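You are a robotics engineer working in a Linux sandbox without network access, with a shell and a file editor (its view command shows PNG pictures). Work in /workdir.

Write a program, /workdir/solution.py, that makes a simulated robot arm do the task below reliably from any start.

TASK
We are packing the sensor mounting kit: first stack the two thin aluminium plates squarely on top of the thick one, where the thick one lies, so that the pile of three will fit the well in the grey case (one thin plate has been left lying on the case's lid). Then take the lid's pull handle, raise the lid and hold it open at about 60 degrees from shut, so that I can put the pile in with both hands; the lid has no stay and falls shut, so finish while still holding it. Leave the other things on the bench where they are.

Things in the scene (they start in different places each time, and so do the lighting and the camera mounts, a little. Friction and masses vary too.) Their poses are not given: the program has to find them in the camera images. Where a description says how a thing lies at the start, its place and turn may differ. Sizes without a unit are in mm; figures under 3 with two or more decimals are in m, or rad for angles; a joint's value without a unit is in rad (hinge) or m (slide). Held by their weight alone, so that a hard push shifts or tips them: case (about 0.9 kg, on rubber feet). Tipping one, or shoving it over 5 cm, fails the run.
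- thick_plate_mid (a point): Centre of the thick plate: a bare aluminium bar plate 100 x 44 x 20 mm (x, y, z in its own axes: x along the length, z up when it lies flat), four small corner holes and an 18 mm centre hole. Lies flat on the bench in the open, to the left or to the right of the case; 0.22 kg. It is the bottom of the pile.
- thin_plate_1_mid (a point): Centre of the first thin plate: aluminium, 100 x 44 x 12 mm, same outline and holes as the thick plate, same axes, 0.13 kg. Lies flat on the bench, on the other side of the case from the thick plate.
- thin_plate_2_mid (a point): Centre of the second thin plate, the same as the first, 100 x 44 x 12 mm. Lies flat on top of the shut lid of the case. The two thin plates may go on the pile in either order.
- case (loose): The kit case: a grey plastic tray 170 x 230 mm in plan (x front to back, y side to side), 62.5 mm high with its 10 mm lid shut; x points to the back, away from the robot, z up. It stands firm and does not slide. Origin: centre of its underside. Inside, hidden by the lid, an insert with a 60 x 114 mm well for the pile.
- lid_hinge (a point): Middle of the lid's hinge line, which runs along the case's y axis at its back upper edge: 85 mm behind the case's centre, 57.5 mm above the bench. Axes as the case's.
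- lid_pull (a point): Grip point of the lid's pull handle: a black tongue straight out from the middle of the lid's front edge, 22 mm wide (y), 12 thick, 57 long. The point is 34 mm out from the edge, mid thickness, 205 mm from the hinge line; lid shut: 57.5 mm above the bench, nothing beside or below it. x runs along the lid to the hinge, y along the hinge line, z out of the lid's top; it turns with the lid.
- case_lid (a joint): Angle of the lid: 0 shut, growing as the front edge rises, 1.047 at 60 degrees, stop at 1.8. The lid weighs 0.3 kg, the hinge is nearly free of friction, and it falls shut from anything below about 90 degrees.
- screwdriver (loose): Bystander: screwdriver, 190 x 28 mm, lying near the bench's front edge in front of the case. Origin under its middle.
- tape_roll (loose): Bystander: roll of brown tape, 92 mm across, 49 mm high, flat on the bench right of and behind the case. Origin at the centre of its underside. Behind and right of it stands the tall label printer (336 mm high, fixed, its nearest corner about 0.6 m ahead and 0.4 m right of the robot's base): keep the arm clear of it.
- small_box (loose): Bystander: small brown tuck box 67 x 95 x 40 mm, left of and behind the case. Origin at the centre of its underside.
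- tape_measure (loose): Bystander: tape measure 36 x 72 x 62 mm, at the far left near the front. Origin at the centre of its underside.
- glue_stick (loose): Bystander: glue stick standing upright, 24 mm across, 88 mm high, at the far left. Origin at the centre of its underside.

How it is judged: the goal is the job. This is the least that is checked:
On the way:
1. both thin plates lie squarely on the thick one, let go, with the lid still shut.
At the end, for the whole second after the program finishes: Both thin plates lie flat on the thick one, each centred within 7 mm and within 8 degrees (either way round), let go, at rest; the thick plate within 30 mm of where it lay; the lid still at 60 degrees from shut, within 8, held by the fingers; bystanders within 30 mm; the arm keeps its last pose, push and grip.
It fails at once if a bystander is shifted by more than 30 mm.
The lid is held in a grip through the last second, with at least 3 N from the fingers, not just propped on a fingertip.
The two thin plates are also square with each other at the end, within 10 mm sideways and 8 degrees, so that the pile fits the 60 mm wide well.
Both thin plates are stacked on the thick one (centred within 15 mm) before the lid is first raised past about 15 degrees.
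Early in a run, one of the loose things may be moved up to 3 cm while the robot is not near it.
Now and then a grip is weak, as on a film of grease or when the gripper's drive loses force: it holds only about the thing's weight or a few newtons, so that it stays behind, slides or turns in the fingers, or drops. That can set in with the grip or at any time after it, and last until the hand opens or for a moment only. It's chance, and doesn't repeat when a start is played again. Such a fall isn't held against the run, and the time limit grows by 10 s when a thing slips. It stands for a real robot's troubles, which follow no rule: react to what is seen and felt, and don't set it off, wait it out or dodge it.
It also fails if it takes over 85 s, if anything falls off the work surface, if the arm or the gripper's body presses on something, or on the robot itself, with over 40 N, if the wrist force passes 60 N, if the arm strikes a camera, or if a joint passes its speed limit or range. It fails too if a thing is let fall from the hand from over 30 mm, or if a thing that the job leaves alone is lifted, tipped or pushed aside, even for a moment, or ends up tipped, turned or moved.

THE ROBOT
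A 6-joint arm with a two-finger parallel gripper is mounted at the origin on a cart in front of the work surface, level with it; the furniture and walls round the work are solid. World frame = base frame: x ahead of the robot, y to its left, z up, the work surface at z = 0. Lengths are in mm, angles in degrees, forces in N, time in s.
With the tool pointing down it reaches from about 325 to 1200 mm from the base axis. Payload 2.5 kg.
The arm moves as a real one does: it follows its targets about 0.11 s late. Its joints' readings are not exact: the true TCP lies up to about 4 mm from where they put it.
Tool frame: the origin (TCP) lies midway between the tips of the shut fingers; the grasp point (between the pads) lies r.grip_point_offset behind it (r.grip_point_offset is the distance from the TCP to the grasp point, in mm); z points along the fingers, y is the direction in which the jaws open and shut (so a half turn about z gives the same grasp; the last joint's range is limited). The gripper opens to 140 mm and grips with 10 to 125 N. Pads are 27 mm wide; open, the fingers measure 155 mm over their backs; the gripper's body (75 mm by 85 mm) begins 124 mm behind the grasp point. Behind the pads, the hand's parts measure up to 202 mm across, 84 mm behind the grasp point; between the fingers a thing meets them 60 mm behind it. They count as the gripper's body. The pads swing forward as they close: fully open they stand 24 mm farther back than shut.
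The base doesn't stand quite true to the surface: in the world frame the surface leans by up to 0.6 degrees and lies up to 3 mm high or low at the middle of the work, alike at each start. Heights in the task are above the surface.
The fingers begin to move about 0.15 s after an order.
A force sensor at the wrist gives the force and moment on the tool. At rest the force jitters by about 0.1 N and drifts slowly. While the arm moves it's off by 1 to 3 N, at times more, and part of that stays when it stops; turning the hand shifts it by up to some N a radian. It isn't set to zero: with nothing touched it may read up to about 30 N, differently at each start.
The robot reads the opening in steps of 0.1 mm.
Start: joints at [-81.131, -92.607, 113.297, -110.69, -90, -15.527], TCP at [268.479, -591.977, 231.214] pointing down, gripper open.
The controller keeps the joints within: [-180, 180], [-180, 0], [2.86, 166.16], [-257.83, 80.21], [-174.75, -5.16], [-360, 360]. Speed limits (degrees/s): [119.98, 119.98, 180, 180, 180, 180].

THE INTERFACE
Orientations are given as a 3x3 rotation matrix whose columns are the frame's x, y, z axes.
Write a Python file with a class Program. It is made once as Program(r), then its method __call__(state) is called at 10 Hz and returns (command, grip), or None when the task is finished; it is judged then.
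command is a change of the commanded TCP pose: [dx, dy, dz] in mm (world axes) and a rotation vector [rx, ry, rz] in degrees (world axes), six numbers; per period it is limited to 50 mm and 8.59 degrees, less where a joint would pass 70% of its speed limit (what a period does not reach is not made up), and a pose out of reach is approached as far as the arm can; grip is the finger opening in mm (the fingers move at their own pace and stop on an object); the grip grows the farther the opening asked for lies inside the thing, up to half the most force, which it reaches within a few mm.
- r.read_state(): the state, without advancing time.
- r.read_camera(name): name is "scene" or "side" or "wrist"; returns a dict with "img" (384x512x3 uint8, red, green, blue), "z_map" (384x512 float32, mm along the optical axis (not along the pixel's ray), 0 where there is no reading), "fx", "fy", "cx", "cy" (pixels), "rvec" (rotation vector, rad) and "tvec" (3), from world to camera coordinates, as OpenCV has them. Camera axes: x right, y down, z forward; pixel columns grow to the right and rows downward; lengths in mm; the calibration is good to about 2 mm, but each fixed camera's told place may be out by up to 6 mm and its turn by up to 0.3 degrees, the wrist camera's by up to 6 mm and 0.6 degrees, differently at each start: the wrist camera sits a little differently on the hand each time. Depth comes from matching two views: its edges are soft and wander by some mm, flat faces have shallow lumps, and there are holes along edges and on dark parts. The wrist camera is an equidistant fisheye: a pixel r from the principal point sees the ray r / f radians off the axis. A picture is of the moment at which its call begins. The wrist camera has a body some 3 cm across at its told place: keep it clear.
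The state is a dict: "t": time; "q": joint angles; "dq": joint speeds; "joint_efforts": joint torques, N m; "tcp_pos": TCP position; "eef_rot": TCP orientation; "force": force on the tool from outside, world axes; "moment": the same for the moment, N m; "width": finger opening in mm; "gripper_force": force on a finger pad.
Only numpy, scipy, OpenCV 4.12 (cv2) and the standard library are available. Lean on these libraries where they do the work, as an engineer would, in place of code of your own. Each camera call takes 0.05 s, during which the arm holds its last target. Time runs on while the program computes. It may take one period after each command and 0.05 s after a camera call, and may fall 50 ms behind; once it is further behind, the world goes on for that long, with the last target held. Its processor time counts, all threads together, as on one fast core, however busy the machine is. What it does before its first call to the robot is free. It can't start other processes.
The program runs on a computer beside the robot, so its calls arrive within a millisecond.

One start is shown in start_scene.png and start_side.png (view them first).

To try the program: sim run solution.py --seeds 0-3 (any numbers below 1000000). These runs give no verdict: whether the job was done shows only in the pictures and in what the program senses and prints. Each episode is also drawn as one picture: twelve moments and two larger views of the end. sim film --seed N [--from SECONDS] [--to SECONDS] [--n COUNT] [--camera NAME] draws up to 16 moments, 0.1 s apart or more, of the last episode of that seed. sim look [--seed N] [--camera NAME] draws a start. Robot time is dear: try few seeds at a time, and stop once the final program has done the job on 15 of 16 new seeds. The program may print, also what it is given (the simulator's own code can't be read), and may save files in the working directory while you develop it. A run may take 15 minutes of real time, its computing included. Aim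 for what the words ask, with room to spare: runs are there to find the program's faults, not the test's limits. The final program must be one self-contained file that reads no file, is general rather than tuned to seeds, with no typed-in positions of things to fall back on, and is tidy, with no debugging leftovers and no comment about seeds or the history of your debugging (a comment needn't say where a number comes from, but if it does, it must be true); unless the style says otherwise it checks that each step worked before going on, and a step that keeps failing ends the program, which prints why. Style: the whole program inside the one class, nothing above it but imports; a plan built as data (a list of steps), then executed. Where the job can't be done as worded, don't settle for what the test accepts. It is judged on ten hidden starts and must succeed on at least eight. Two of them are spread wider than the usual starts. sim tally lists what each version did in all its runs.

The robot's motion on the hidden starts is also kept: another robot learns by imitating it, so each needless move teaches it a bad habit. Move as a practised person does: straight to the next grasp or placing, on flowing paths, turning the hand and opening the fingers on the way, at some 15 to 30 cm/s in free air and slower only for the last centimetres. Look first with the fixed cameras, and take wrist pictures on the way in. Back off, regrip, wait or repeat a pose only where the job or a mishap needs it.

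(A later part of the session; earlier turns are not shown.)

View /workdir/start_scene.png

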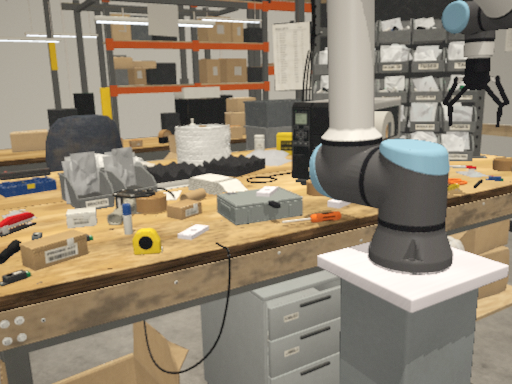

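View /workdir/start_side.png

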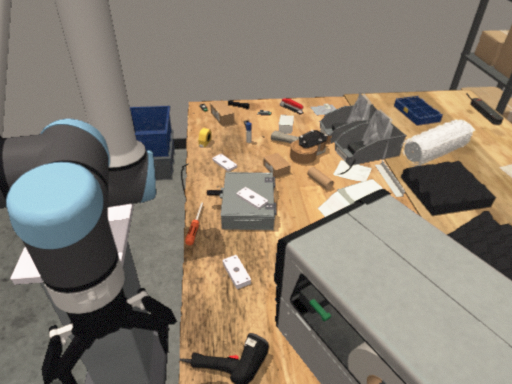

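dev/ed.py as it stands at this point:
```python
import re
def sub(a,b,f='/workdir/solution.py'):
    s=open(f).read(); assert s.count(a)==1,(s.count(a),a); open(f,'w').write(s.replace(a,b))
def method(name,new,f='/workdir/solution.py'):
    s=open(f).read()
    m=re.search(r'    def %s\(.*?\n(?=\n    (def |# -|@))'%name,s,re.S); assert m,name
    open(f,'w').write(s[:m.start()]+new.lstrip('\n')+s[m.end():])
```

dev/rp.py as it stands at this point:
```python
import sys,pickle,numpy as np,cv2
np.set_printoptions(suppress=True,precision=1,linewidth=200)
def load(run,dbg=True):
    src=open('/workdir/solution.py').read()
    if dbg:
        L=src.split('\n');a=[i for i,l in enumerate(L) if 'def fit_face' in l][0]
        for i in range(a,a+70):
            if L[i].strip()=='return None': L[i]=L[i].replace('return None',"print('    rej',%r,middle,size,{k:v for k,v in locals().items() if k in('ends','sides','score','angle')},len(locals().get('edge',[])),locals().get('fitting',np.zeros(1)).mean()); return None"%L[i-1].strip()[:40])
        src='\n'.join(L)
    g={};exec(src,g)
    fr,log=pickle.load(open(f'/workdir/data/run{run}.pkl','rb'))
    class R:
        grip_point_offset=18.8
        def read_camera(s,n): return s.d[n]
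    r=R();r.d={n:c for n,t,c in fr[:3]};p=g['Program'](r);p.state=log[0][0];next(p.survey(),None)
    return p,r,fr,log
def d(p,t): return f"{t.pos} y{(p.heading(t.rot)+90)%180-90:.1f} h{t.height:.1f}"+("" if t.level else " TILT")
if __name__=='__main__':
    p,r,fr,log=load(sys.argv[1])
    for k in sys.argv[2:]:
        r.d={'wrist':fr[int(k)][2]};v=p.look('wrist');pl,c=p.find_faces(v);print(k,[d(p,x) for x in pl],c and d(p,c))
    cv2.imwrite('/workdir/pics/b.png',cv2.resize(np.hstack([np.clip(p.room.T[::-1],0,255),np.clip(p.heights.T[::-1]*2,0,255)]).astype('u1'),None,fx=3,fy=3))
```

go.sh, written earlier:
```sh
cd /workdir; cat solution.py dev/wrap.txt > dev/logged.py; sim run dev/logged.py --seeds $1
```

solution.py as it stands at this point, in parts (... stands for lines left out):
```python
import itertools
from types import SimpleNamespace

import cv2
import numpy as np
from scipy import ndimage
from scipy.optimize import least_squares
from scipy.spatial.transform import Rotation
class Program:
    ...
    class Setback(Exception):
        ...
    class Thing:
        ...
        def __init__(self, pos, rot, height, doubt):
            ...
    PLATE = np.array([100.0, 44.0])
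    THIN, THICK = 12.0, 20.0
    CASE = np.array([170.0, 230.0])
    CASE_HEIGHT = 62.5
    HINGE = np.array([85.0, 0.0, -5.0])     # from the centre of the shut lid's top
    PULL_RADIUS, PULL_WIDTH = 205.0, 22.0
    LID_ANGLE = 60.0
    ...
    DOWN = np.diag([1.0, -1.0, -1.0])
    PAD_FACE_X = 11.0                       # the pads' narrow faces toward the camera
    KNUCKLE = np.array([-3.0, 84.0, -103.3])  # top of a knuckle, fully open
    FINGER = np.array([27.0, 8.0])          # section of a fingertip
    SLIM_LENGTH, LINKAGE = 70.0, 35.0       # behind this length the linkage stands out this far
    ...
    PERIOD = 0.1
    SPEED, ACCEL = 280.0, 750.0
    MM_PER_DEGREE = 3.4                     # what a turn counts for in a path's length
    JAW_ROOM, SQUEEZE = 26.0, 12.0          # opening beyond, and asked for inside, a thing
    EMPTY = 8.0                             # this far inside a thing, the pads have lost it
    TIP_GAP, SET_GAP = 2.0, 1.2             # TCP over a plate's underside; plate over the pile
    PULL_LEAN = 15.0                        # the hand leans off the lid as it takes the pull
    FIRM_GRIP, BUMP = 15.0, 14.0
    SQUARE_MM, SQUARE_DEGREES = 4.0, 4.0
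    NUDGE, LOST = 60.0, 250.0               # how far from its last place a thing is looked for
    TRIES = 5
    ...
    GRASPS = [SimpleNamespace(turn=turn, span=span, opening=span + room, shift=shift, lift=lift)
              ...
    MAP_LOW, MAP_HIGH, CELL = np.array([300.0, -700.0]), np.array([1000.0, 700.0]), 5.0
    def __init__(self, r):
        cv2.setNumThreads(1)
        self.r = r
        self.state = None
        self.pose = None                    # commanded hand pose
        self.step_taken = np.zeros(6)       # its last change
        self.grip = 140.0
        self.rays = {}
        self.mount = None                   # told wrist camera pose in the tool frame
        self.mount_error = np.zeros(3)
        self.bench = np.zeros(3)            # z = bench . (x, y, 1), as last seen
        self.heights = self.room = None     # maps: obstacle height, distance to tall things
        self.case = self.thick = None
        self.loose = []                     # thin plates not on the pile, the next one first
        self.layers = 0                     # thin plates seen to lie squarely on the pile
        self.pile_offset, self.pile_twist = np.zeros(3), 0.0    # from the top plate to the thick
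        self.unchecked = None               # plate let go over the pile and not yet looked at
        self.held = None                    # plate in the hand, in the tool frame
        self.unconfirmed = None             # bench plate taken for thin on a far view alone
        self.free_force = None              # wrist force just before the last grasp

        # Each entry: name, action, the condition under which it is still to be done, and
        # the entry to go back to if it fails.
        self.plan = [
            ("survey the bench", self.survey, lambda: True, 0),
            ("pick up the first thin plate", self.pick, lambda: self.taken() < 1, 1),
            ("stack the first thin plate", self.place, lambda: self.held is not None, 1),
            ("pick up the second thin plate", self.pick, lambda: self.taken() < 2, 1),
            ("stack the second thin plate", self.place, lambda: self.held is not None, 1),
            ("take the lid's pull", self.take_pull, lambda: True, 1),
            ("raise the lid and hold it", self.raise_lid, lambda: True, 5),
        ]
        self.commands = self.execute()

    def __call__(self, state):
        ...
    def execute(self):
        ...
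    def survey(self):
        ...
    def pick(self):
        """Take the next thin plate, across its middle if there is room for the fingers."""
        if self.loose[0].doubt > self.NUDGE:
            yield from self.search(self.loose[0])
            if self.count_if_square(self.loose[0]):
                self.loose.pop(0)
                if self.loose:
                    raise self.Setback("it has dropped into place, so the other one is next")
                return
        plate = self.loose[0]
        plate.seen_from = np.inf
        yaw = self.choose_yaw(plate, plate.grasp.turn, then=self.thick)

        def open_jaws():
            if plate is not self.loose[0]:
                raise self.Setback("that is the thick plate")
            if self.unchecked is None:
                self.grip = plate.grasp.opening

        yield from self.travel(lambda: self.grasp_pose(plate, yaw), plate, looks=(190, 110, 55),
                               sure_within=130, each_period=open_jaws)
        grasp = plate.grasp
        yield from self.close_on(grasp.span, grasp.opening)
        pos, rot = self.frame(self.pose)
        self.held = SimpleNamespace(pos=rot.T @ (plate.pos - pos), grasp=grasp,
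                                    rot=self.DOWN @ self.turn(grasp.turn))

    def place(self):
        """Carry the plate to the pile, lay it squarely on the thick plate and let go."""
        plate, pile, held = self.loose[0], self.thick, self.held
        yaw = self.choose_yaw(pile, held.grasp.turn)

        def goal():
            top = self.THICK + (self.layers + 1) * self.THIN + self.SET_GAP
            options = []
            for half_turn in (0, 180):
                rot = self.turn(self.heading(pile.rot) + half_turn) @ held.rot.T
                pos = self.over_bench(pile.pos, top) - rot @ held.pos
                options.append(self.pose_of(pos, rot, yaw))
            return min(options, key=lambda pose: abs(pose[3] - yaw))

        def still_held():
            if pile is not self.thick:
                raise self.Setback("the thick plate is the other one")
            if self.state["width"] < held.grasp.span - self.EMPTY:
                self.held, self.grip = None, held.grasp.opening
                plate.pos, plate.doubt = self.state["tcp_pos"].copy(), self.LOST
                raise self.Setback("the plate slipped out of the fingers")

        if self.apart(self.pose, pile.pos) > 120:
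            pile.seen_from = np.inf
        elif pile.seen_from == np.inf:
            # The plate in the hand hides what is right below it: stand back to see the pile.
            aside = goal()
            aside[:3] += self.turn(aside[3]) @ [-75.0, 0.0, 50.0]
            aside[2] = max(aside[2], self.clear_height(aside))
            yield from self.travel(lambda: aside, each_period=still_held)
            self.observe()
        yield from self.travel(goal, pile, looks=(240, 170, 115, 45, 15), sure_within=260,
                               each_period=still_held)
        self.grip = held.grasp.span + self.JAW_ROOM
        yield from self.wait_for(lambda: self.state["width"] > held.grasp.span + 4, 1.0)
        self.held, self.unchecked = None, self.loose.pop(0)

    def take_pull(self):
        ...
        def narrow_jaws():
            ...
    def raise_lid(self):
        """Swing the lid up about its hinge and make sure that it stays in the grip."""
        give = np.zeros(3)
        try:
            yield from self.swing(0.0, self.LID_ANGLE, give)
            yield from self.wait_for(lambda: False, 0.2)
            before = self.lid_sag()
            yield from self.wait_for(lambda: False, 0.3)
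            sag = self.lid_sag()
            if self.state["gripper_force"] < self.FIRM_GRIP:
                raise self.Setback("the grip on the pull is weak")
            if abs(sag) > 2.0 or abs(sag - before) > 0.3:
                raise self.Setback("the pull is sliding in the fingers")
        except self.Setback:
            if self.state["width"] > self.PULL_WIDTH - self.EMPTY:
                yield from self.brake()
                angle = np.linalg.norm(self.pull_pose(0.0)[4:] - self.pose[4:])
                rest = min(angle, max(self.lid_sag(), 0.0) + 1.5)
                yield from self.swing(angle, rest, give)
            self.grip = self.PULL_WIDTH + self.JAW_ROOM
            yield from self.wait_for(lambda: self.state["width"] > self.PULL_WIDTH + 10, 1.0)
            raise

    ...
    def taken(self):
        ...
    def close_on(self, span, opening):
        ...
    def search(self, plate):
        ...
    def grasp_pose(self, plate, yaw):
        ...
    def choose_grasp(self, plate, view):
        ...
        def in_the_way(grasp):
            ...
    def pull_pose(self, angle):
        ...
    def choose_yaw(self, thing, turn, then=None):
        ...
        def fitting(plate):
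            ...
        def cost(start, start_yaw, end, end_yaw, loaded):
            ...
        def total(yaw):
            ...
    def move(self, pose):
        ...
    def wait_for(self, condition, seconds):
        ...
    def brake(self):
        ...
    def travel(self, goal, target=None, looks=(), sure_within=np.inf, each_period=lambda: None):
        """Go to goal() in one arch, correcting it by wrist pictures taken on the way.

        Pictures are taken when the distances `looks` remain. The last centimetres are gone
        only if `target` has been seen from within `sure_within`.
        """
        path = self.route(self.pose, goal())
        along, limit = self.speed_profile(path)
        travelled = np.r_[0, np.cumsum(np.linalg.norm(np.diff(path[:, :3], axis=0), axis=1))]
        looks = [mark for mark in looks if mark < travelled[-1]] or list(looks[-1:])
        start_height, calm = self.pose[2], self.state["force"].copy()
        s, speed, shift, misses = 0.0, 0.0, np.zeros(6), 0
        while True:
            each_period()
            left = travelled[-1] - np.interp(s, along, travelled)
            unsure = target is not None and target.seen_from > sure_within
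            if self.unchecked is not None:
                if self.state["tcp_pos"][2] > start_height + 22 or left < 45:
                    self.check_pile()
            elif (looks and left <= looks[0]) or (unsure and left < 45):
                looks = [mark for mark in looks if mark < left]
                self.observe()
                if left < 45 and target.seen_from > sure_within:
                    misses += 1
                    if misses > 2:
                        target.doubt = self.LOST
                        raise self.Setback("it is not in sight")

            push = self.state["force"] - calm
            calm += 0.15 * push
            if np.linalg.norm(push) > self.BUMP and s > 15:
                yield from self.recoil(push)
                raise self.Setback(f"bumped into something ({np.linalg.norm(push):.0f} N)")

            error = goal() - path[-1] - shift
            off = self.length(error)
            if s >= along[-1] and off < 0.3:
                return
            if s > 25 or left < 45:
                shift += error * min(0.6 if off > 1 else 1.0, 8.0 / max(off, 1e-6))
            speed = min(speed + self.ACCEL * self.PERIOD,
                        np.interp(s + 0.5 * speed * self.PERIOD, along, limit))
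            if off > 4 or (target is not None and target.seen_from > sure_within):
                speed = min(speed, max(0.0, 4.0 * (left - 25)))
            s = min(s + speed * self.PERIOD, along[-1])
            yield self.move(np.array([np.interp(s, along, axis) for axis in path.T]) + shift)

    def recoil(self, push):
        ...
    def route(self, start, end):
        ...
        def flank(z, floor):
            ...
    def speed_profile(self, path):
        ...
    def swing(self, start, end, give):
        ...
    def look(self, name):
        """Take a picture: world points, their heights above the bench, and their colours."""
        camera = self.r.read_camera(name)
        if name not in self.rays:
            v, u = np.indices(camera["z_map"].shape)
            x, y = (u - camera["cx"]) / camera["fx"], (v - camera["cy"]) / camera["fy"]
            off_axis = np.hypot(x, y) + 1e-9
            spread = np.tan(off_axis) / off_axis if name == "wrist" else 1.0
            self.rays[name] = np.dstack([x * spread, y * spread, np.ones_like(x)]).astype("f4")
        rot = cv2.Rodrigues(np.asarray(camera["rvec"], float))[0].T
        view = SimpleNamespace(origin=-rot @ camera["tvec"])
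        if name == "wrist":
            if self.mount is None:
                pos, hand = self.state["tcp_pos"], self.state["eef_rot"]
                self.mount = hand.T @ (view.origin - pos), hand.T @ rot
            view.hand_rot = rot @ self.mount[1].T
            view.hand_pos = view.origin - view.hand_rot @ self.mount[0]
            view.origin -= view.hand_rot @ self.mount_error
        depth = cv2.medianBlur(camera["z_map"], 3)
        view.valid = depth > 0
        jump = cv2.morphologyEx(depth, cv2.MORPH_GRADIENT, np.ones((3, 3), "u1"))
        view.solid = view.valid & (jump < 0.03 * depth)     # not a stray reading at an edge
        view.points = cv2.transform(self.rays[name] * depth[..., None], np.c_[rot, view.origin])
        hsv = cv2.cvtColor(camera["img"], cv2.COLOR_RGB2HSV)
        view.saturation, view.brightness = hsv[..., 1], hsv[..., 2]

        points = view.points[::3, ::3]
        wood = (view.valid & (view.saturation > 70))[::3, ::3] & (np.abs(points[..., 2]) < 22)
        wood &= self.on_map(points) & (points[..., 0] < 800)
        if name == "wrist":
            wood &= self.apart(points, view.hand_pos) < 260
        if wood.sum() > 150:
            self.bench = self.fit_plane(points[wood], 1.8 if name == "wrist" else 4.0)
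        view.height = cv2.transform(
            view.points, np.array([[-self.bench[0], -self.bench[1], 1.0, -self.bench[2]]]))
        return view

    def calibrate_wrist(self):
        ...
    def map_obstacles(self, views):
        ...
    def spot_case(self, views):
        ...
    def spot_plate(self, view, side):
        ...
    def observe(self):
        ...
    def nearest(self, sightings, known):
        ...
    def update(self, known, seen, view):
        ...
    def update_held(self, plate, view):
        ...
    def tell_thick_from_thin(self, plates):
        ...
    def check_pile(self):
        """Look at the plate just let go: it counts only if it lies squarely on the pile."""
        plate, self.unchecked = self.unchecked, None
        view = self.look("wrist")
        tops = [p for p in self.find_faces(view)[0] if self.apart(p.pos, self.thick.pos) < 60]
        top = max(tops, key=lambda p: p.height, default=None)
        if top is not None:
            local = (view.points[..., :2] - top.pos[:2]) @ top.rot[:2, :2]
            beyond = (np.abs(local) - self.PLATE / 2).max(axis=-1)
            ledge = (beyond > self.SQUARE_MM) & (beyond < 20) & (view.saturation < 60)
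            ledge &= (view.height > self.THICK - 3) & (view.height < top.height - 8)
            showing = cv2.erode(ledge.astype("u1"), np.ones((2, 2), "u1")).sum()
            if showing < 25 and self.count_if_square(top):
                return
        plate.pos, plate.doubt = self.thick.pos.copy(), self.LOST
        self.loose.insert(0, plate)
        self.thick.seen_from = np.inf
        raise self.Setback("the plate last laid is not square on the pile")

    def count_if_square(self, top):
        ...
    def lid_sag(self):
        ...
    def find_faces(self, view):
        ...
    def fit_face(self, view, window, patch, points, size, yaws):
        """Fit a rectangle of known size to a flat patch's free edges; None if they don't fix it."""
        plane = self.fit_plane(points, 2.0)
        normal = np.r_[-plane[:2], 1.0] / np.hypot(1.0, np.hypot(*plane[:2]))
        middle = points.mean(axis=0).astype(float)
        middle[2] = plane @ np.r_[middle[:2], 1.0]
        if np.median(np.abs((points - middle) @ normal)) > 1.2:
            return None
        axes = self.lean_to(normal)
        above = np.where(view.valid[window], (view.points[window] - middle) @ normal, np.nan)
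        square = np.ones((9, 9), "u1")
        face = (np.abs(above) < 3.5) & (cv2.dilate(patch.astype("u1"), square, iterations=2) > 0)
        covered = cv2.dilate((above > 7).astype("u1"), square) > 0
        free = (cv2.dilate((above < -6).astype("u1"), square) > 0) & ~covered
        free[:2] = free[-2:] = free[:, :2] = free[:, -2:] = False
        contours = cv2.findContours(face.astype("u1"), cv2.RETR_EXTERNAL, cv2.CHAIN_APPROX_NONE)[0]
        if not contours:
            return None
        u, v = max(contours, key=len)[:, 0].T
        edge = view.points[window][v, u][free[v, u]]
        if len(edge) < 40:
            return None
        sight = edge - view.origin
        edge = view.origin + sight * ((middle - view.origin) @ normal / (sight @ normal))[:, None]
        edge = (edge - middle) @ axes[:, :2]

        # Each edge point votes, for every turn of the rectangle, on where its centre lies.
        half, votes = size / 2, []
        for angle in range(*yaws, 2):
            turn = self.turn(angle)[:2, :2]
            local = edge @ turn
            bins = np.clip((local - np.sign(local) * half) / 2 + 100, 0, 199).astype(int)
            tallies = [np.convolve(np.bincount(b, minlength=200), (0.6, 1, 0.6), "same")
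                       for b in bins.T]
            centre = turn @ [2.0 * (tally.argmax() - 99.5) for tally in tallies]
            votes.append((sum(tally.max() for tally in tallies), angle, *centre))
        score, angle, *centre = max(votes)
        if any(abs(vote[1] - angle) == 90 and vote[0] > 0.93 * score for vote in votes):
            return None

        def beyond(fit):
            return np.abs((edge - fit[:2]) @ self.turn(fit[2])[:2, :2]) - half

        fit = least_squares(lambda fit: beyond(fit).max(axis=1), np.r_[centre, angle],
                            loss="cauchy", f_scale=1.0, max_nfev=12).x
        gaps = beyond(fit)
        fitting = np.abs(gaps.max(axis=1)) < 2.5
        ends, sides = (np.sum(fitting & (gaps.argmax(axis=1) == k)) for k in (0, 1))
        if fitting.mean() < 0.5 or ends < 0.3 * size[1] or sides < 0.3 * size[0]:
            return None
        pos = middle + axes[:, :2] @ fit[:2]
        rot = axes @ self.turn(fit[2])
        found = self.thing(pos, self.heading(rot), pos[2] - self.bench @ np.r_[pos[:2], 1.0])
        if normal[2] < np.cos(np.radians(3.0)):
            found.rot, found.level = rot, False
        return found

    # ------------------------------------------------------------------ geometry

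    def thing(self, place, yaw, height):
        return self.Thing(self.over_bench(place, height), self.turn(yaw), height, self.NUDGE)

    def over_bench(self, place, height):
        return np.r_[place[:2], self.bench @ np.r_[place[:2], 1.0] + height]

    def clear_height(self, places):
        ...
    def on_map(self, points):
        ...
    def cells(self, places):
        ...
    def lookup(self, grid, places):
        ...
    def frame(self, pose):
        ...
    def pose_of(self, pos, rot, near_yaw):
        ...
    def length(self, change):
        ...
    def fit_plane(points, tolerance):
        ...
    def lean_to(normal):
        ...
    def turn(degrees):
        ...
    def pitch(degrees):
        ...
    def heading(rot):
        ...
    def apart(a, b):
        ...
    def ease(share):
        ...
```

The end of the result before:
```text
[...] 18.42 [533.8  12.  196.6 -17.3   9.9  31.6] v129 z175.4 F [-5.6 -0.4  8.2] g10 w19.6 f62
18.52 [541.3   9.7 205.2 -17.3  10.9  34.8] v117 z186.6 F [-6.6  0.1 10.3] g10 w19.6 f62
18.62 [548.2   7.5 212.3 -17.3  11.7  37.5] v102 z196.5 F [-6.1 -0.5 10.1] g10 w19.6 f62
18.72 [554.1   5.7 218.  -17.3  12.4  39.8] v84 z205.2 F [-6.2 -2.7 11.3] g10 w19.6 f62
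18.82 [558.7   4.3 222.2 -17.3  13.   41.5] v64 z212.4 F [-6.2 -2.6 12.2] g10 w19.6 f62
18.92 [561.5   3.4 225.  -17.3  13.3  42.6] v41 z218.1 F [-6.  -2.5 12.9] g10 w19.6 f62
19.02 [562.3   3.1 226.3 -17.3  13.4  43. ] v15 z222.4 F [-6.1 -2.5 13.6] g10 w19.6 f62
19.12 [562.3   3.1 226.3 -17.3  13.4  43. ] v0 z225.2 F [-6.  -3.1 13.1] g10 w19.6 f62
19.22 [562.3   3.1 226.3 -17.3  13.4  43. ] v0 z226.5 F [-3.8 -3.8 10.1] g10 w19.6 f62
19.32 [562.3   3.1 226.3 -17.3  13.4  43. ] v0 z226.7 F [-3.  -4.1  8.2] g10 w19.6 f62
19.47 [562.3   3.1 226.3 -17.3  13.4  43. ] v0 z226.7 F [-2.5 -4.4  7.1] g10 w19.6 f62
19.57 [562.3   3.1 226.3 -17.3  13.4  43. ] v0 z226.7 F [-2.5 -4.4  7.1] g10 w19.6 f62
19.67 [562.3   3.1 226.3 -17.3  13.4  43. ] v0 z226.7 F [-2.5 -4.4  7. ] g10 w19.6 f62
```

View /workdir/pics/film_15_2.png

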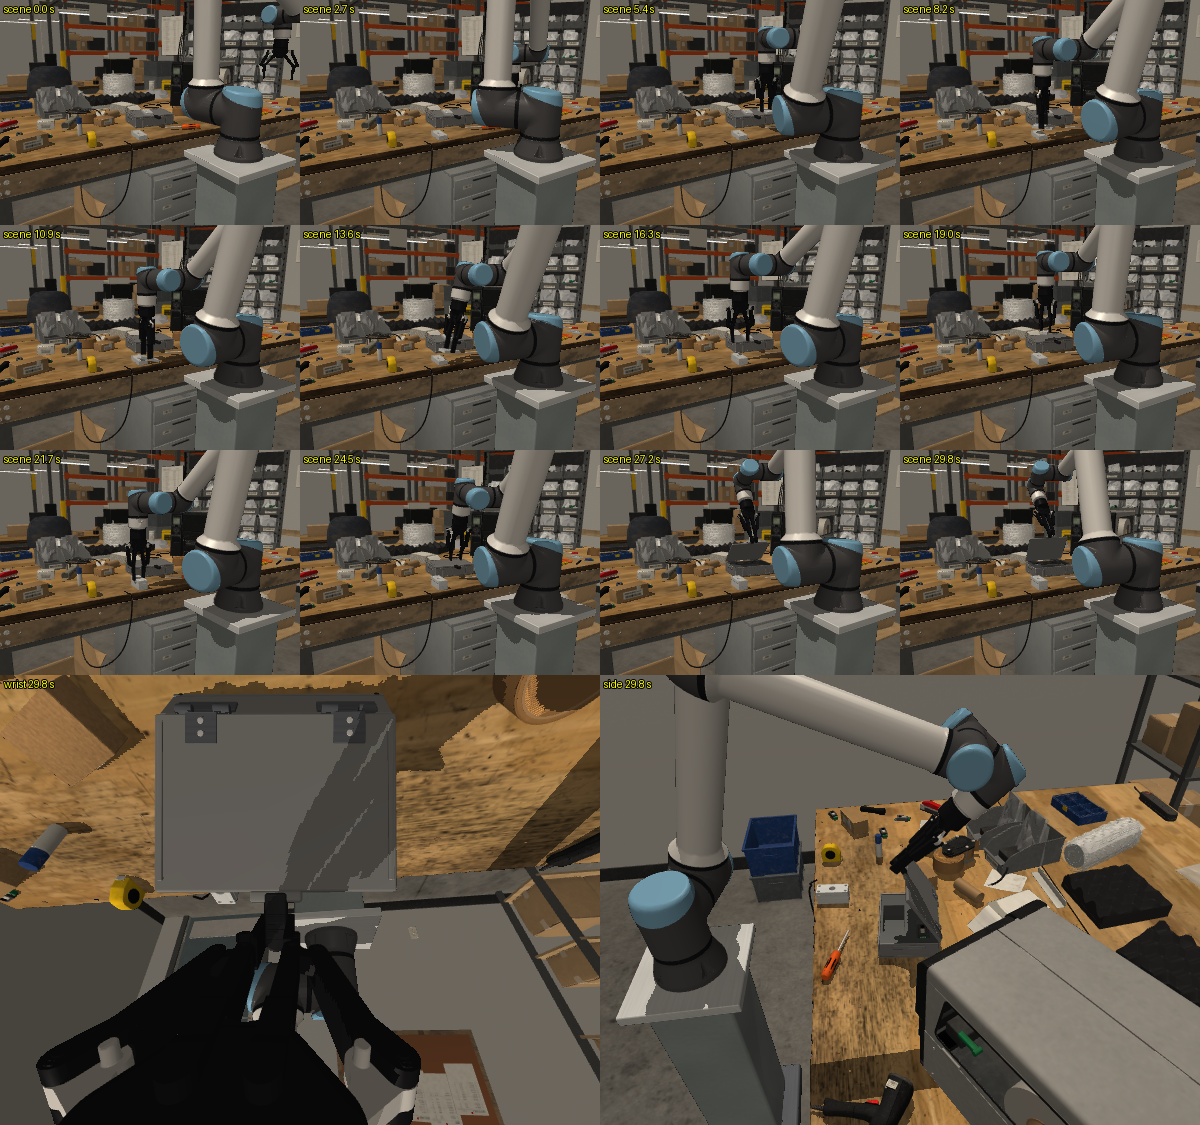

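```bash
cd /workdir; cat > dev/e4.py <<'E'
from ed import *
sub('''        found = self.thing(pos, self.heading(rot), pos[2]''','''        if not self.face_shows(view, pos, rot, half):
            return None
        found = self.thing(pos, self.heading(rot), pos[2]''')
sub('''    # ------------------------------------------------------------------ geometry
''','''    def face_shows(self, view, pos, rot, half):
        """Whether enough of a fitted face is in plain view, and none of it is seen through."""
        grid = np.mgrid[-1:1:21j, -1:1:11j].reshape(2, -1).T * (half - 2)
        x, y, z = ((pos + grid @ rot[:, :2].T - view.origin) @ view.rot).T
        radius = np.hypot(x, y) + 1e-9
        pixels = view.centre + view.focal * np.c_[x, y] * (np.arctan2(radius, z) / radius)[:, None]
        inside = np.all((pixels >= 0) & (pixels < np.subtract(view.valid.shape[::-1], 1)), axis=1)
        u, v = np.round(pixels[inside]).astype(int).T
        above = ((view.points[v, u] - pos) @ rot[:, 2])[view.valid[v, u]]
        return np.sum(np.abs(above) < 3) > 0.35 * len(grid) and np.sum(above < -6) < 0.12 * len(grid)

    # ------------------------------------------------------------------ geometry
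''')
sub('''view = SimpleNamespace(origin=-rot @ camera["tvec"])''','''view = SimpleNamespace(origin=-rot @ camera["tvec"], rot=rot,
                               centre=np.array([camera["cx"], camera["cy"]]),
                               focal=np.array([camera["fx"], camera["fy"]]))''')
method('choose_yaw','''
    def choose_yaw(self):
        """The yaw for the next grasp or placing that makes for least turning in the whole job."""
        stops = []
        for plate in self.loose:
            stops += [(plate, plate.grasp.turn), (self.thick, plate.grasp.turn)]
        stops = stops[self.held is not None:]
        places = [self.pose] + [thing.pos for thing, _ in stops] + [self.pull_pose(0.0)]
        choices = [[yaw for yaw in self.heading(thing.rot) + turn + 180.0 * np.arange(-3, 4)
                    if abs(yaw) < 215] for thing, turn in stops]

        @functools.cache
        def leg_cost(leg, start_yaw, end_yaw):
            start, way = places[leg][:2], places[leg + 1][:2] - places[leg][:2]
            share = np.linspace(0.4, 1, 12)
            yaws = start_yaw + self.ease(share / 0.85) * (end_yaw - start_yaw)
            cameras = [start + s * way + (self.turn(yaw) @ self.DOWN @ self.mount[0])[:2]
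                       for s, yaw in zip(share, yaws)]
            cramped = max(0.0, 60 - self.lookup(self.room, cameras).min())
            turn = abs(end_yaw - start_yaw)
            return turn + max(0.0, turn - np.linalg.norm(way) / self.MM_PER_DEGREE) + 30 * cramped

        def cost(yaws):
            route = [self.pose[3], *yaws, self.heading(self.case.rot)]
            total = sum(leg_cost(leg, *route[leg:leg + 2]) for leg in range(len(route) - 1))
            known_yaw = self.placing_yaw
            for leg, yaw in enumerate(yaws):
                if stops[leg][0] is self.thick:
                    # A trailing camera cannot see the pile coming, which matters at a new yaw.
                    way = places[leg + 1][:2] - places[leg][:2]
                    trailing = way @ self.turn(yaw)[:2, 0] < -0.2 * np.linalg.norm(way) - 30
                    total += 300 * (trailing and not abs(yaw - known_yaw) < 20)
                    known_yaw = yaw
            return total

        return min(itertools.product(*choices), key=cost)[0]
''')
sub("import itertools","import functools\nimport itertools")
sub("self.choose_yaw(plate, plate.grasp.turn, then=self.thick)","self.choose_yaw()")
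sub("self.choose_yaw(pile, held.grasp.turn)","self.choose_yaw()")
sub('''        if self.apart(self.pose, pile.pos) > 120:
            pile.seen_from = np.inf
        elif pile.seen_from == np.inf:
''','''        if self.apart(self.pose, pile.pos) > 120:
            if abs(yaw - self.placing_yaw) > 20:
                pile.seen_from = np.inf     # what was seen at another yaw is some mm out
        elif pile.seen_from == np.inf:
''')
sub("        self.held, self.unchecked = None, self.loose.pop(0)\n","        self.held, self.unchecked, self.placing_yaw = None, self.loose.pop(0), self.pose[3]\n")
sub("        self.held = None                    #","        self.placing_yaw = np.inf           # the hand's yaw when it last laid a plate there\n        self.held = None                    #")
sub("        self.thick.seen_from = np.inf\n","        self.thick.seen_from = self.placing_yaw = np.inf\n")
sub("8.0 / max(off, 1e-6)","12.0 / max(off, 1e-6)")
sub("abs(sag) > 2.0","abs(sag) > 2.5")
E
cd dev; python3 e4.py; cd ..; python3 dev/rp.py 5 6 7 8 9 12 13 14 21 22 23 | grep -v "len(edge)"; python3 dev/rp.py 1 4 7 8 9 10 14 22 23| grep -v "len(edge)"; sh dev/go.sh 5-12
```

```text
    rej if any(abs(vote[1] - angle) == 90 and vo [562.1 152.6  69. ] [98.4 42.4] {'angle': 174, 'score': np.float64(92.4)} 96 0.0
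    rej if any(abs(vote[1] - angle) == 90 and vo [608.3  69.9  79.5] [98.4 42.4] {'angle': 164, 'score': np.float64(60.8)} 79 0.0
6 ['[399.1 234.9  27.7] y-6.1 h19.9', '[439.8  20.1 114.3] y-2.7 h109.4'] None
    rej if any(abs(vote[1] - angle) == 90 and vo [540.5  34.8  67.1] [98.4 42.4] {'angle': 174, 'score': np.float64(31.6)} 41 0.0
7 ['[398.8 235.4  27.4] y-5.7 h19.9', '[429.5  78.6 113.7] y-4.3 h108.4'] None
    rej if any(abs(vote[1] - angle) == 90 and vo [532.6  81.5  67.1] [98.4 42.4] {'angle': 136, 'score': np.float64(31.4)} 42 0.0
    rej if any(abs(vote[1] - angle) == 90 and vo [573.1 163.8  68.4] [98.4 42.4] {'angle': 82, 'score': np.float64(64.0)} 66 0.0
8 ['[398.3 235.8  27. ] y-6.5 h19.9', '[419.3 135.8 110.5] y-5.4 h104.8'] None
    rej if not self.face_shows(view, pos, rot, h [385.5 248.2  26.9] [98.4 42.4] {'ends': np.int64(46), 'sides': np.int64(59), 'angle': 84, 'score': np.float64(144.0)} 192 0.546875
9 ['[403.4 212.8  90.7] y-6.1 h84.4'] None
    rej if not self.face_shows(view, pos, rot, h [552.4  77.5  66.1] [166.4 226.4] {'ends': np.int64(133), 'sides': np.int64(50), 'angle': -8, 'score': np.float64(158.6)} 318 0.5754716981132075
    rej if not self.face_shows(view, pos, rot, h [402.6 240.5  26.4] [98.4 42.4] {'ends': np.int64(18), 'sides': np.int64(65), 'angle': 174, 'score': np.float64(108.2)} 135 0.6148148148148148
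12 ['[587.1  81.   77.7] y-17.2 h74.6', '[364.5 191.7  31. ] y83.2 h24.7 TILT'] None
    rej if fitting.mean() < 0.5 or ends < 0.3 *  [536.4  83.5  66.4] [166.4 226.4] {'ends': np.int64(142), 'sides': np.int64(36), 'angle': -8, 'score': np.float64(166.8)} 324 0.5493827160493827
    rej if fitting.mean() < 0.5 or ends < 0.3 *  [547.4  93.1  78. ] [98.4 42.4] {'ends': np.int64(49), 'sides': np.int64(17), 'angle': 164, 'score': np.float64(69.4)} 66 1.0
    rej if not self.face_shows(view, pos, rot, h [401.3 241.6  26.5] [98.4 42.4] {'ends': np.int64(16), 'sides': np.int64(69), 'angle': 174, 'score': np.float64(106.0)} 125 0.68
13 ['[364.7 191.7  31.1] y83.8 h24.6 TILT'] None
14 ['[393.2 236.4  26.1] y-6.1 h19.8', '[358.4 220.9  75.2] y-28.7 h68.7 TILT'] None
21 ['[496.1 152.4 125.4] y79.0 h119.7', '[395.  237.4  39.4] y-6.0 h31.9'] [607.8  57.4  66.4] y-7.9 h62.7
22 ['[397.7 237.5  39. ] y-6.1 h31.9', '[451.2 192.6 122.7] y21.0 h116.5'] [608.1  59.1  66.1] y-7.3 h62.7
    rej if any(abs(vote[1] - angle) == 90 and vo [357.  241.3  38.7] [98.4 42.4] {'angle': 174, 'score': np.float64(63.2)} 108 0.0
23 ['[410.  229.1 100.3] y-5.6 h94.0'] None
4 ['[ 440.3 -174.7   14.7] y37.1 h12.0'] None
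7 ['[415.3  75.4 110.8] y45.7 h106.4', '[400.3 254.8  25.2] y46.6 h20.0'] [602.5  59.   67.3] y-16.4 h62.3
8 ['[412.2 133.2 110.2] y46.2 h105.3', '[400.8 255.4  25.4] y47.5 h20.0'] [602.3  59.8  68. ] y-16.5 h63.0
    rej if fitting.mean() < 0.5 or ends < 0.3 *  [540.6  44.3  67.8] [166.4 226.4] {'ends': np.int64(92), 'sides': np.int64(29), 'angle': -16, 'score': np.float64(122.6)} 240 0.5041666666666667
9 ['[409.9 165.4 107.5] y46.4 h102.4', '[400.7 255.   25.7] y46.2 h20.1'] None
    rej if not self.face_shows(view, pos, rot, h [570.6 121.4  68.5] [166.4 226.4] {'ends': np.int64(85), 'sides': np.int64(52), 'angle': -16, 'score': np.float64(131.8)} 248 0.5524193548387096
    rej if any(abs(vote[1] - angle) == 90 and vo [375.2 250.4  25.9] [98.4 42.4] {'angle': 138, 'score': np.float64(74.6)} 70 0.0
10 ['[403.8 236.1  86.2] y45.9 h80.5'] None
14 ['[605.5  70.9  78.9] y63.5 h74.9'] [603.8  58.2  66.9] y-16.1 h63.0
    rej if fitting.mean() < 0.5 or ends < 0.3 *  [385.2 231.8  49.8] [98.4 42.4] {'ends': np.int64(41), 'sides': np.int64(23), 'angle': 136, 'score': np.float64(64.8)} 70 0.9142857142857143
22 [] [599.6  59.3  65.1] y-16.3 h63.0
23 [] [599.6  58.5  65.1] y-16.3 h63.0
seed 5: ran (19.54 s, 0.09 s of it while the program computed)
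  peaks (forces smoothed over 0.04 s; joint_speed as a share of its limit): {'wrist_N': 14.87, 'joint_speed': 0.41}
  printed:
    5.9 s: could not stack the first thin plate: it is not in sight
    square True off [-0.2 -0.2] tw 0.5 h 32.0
    square True off [-0.5 -0.3] tw -0.1 h 44.0
    18.0 s: the plates are stacked and the lid is held open.
    log 6 sag -1.05 grip 62 lag 0.4
seed 6: ran (20.65 s, 0.1 s of it while the program computed)
  peaks (forces smoothed over 0.04 s; joint_speed as a share of its limit): {'wrist_N': 14.16, 'joint_speed': 0.6}
  printed:
    6.3 s: could not stack the first thin plate: it is not in sight
    square True off [-0.4 -0.1] tw 0.2 h 32.0
    square True off [-0.3  0.1] tw 0.4 h 43.9
    19.1 s: the plates are stacked and the lid is held open.
    log 7 sag -0.96 grip 62 lag 0.5
seed 7: ran (23.74 s, 0.09 s of it while the program computed)
  peaks (forces smoothed over 0.04 s; joint_speed as a share of its limit): {'wrist_N': 15.41, 'joint_speed': 0.59}
  printed:
    square True off [0.1 0.4] tw 1.5 h 32.1
    square True off [0.2 0.4] tw 0.6 h 44.1
    22.2 s: the plates are stacked and the lid is held open.
    log 8 sag -1.31 grip 62 lag 0.4
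seed 8: ran (18.95 s, 0.1 s of it while the program computed)
  peaks (forces smoothed over 0.04 s; joint_speed as a share of its limit): {'wrist_N': 14.85, 'joint_speed': 0.42}
  printed:
    square True off [ 0.4 -0.6] tw 0.6 h 32.1
    square True off [ 0.5 -0.3] tw -0.1 h 44.1
    17.4 s: the plates are stacked and the lid is held open.
    log 9 sag -0.77 grip 62 lag 0.5
seed 9: ran (20.42 s, 0.07 s of it while the program computed)
  peaks (forces smoothed over 0.04 s; joint_speed as a share of its limit): {'wrist_N': 14.59, 'joint_speed': 0.45}
  printed:
    square True off [ 0.8 -0.3] tw 0.3 h 32.0
    square True off [ 0.2 -0.3] tw -0.0 h 44.1
    18.9 s: the plates are stacked and the lid is held open.
    log 13 sag -0.54 grip 62 lag 0.4
seed 10: ran (21.82 s, 0.07 s of it while the program computed)
  peaks (forces smoothed over 0.04 s; joint_speed as a share of its limit): {'wrist_N': 15.13, 'joint_speed': 0.43}
  printed:
    square True off [-0.   0.3] tw 0.9 h 32.0
    square True off [-0.1  0.2] tw 0.0 h 44.0
    20.3 s: the plates are stacked and the lid is held open.
    log 10 sag -0.56 grip 62 lag 0.5
seed 11: ran (23.16 s, 0.11 s of it while the program computed)
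  peaks (forces smoothed over 0.04 s; joint_speed as a share of its limit): {'wrist_N': 14.42, 'joint_speed': 0.36}
  printed:
    square True off [-0.8  0.9] tw 0.4 h 32.0
    square True off [-0.8  0.8] tw 0.0 h 44.0
    21.7 s: the plates are stacked and the lid is held open.
    log 11 sag -1.27 grip 62 lag 0.4
seed 12: ran (24.25 s, 0.1 s of it while the program computed)
  peaks (forces smoothed over 0.04 s; joint_speed as a share of its limit): {'wrist_N': 14.58, 'joint_speed': 0.56}
  printed:
    square True off [-0.1 -0.2] tw 0.3 h 32.0
    square True off [-0.3 -0. ] tw 0.0 h 44.1
    22.8 s: the plates are stacked and the lid is held open.
    log 12 sag -0.86 grip 62 lag 0.5
seed 5 drawn, picture: /workdir/pics/film_23_5.png
seed 6 drawn, picture: /workdir/pics/film_23_6.png
seed 7 drawn, picture: /workdir/pics/film_23_7.png
seed 8 drawn, picture: /workdir/pics/film_23_8.png
seed 9 drawn, picture: /workdir/pics/film_23_9.png
seed 10 drawn, picture: /workdir/pics/film_23_10.png
seed 11 drawn, picture: /workdir/pics/film_23_11.png
seed 12 drawn, picture: /workdir/pics/film_23_12.png
8 run
```

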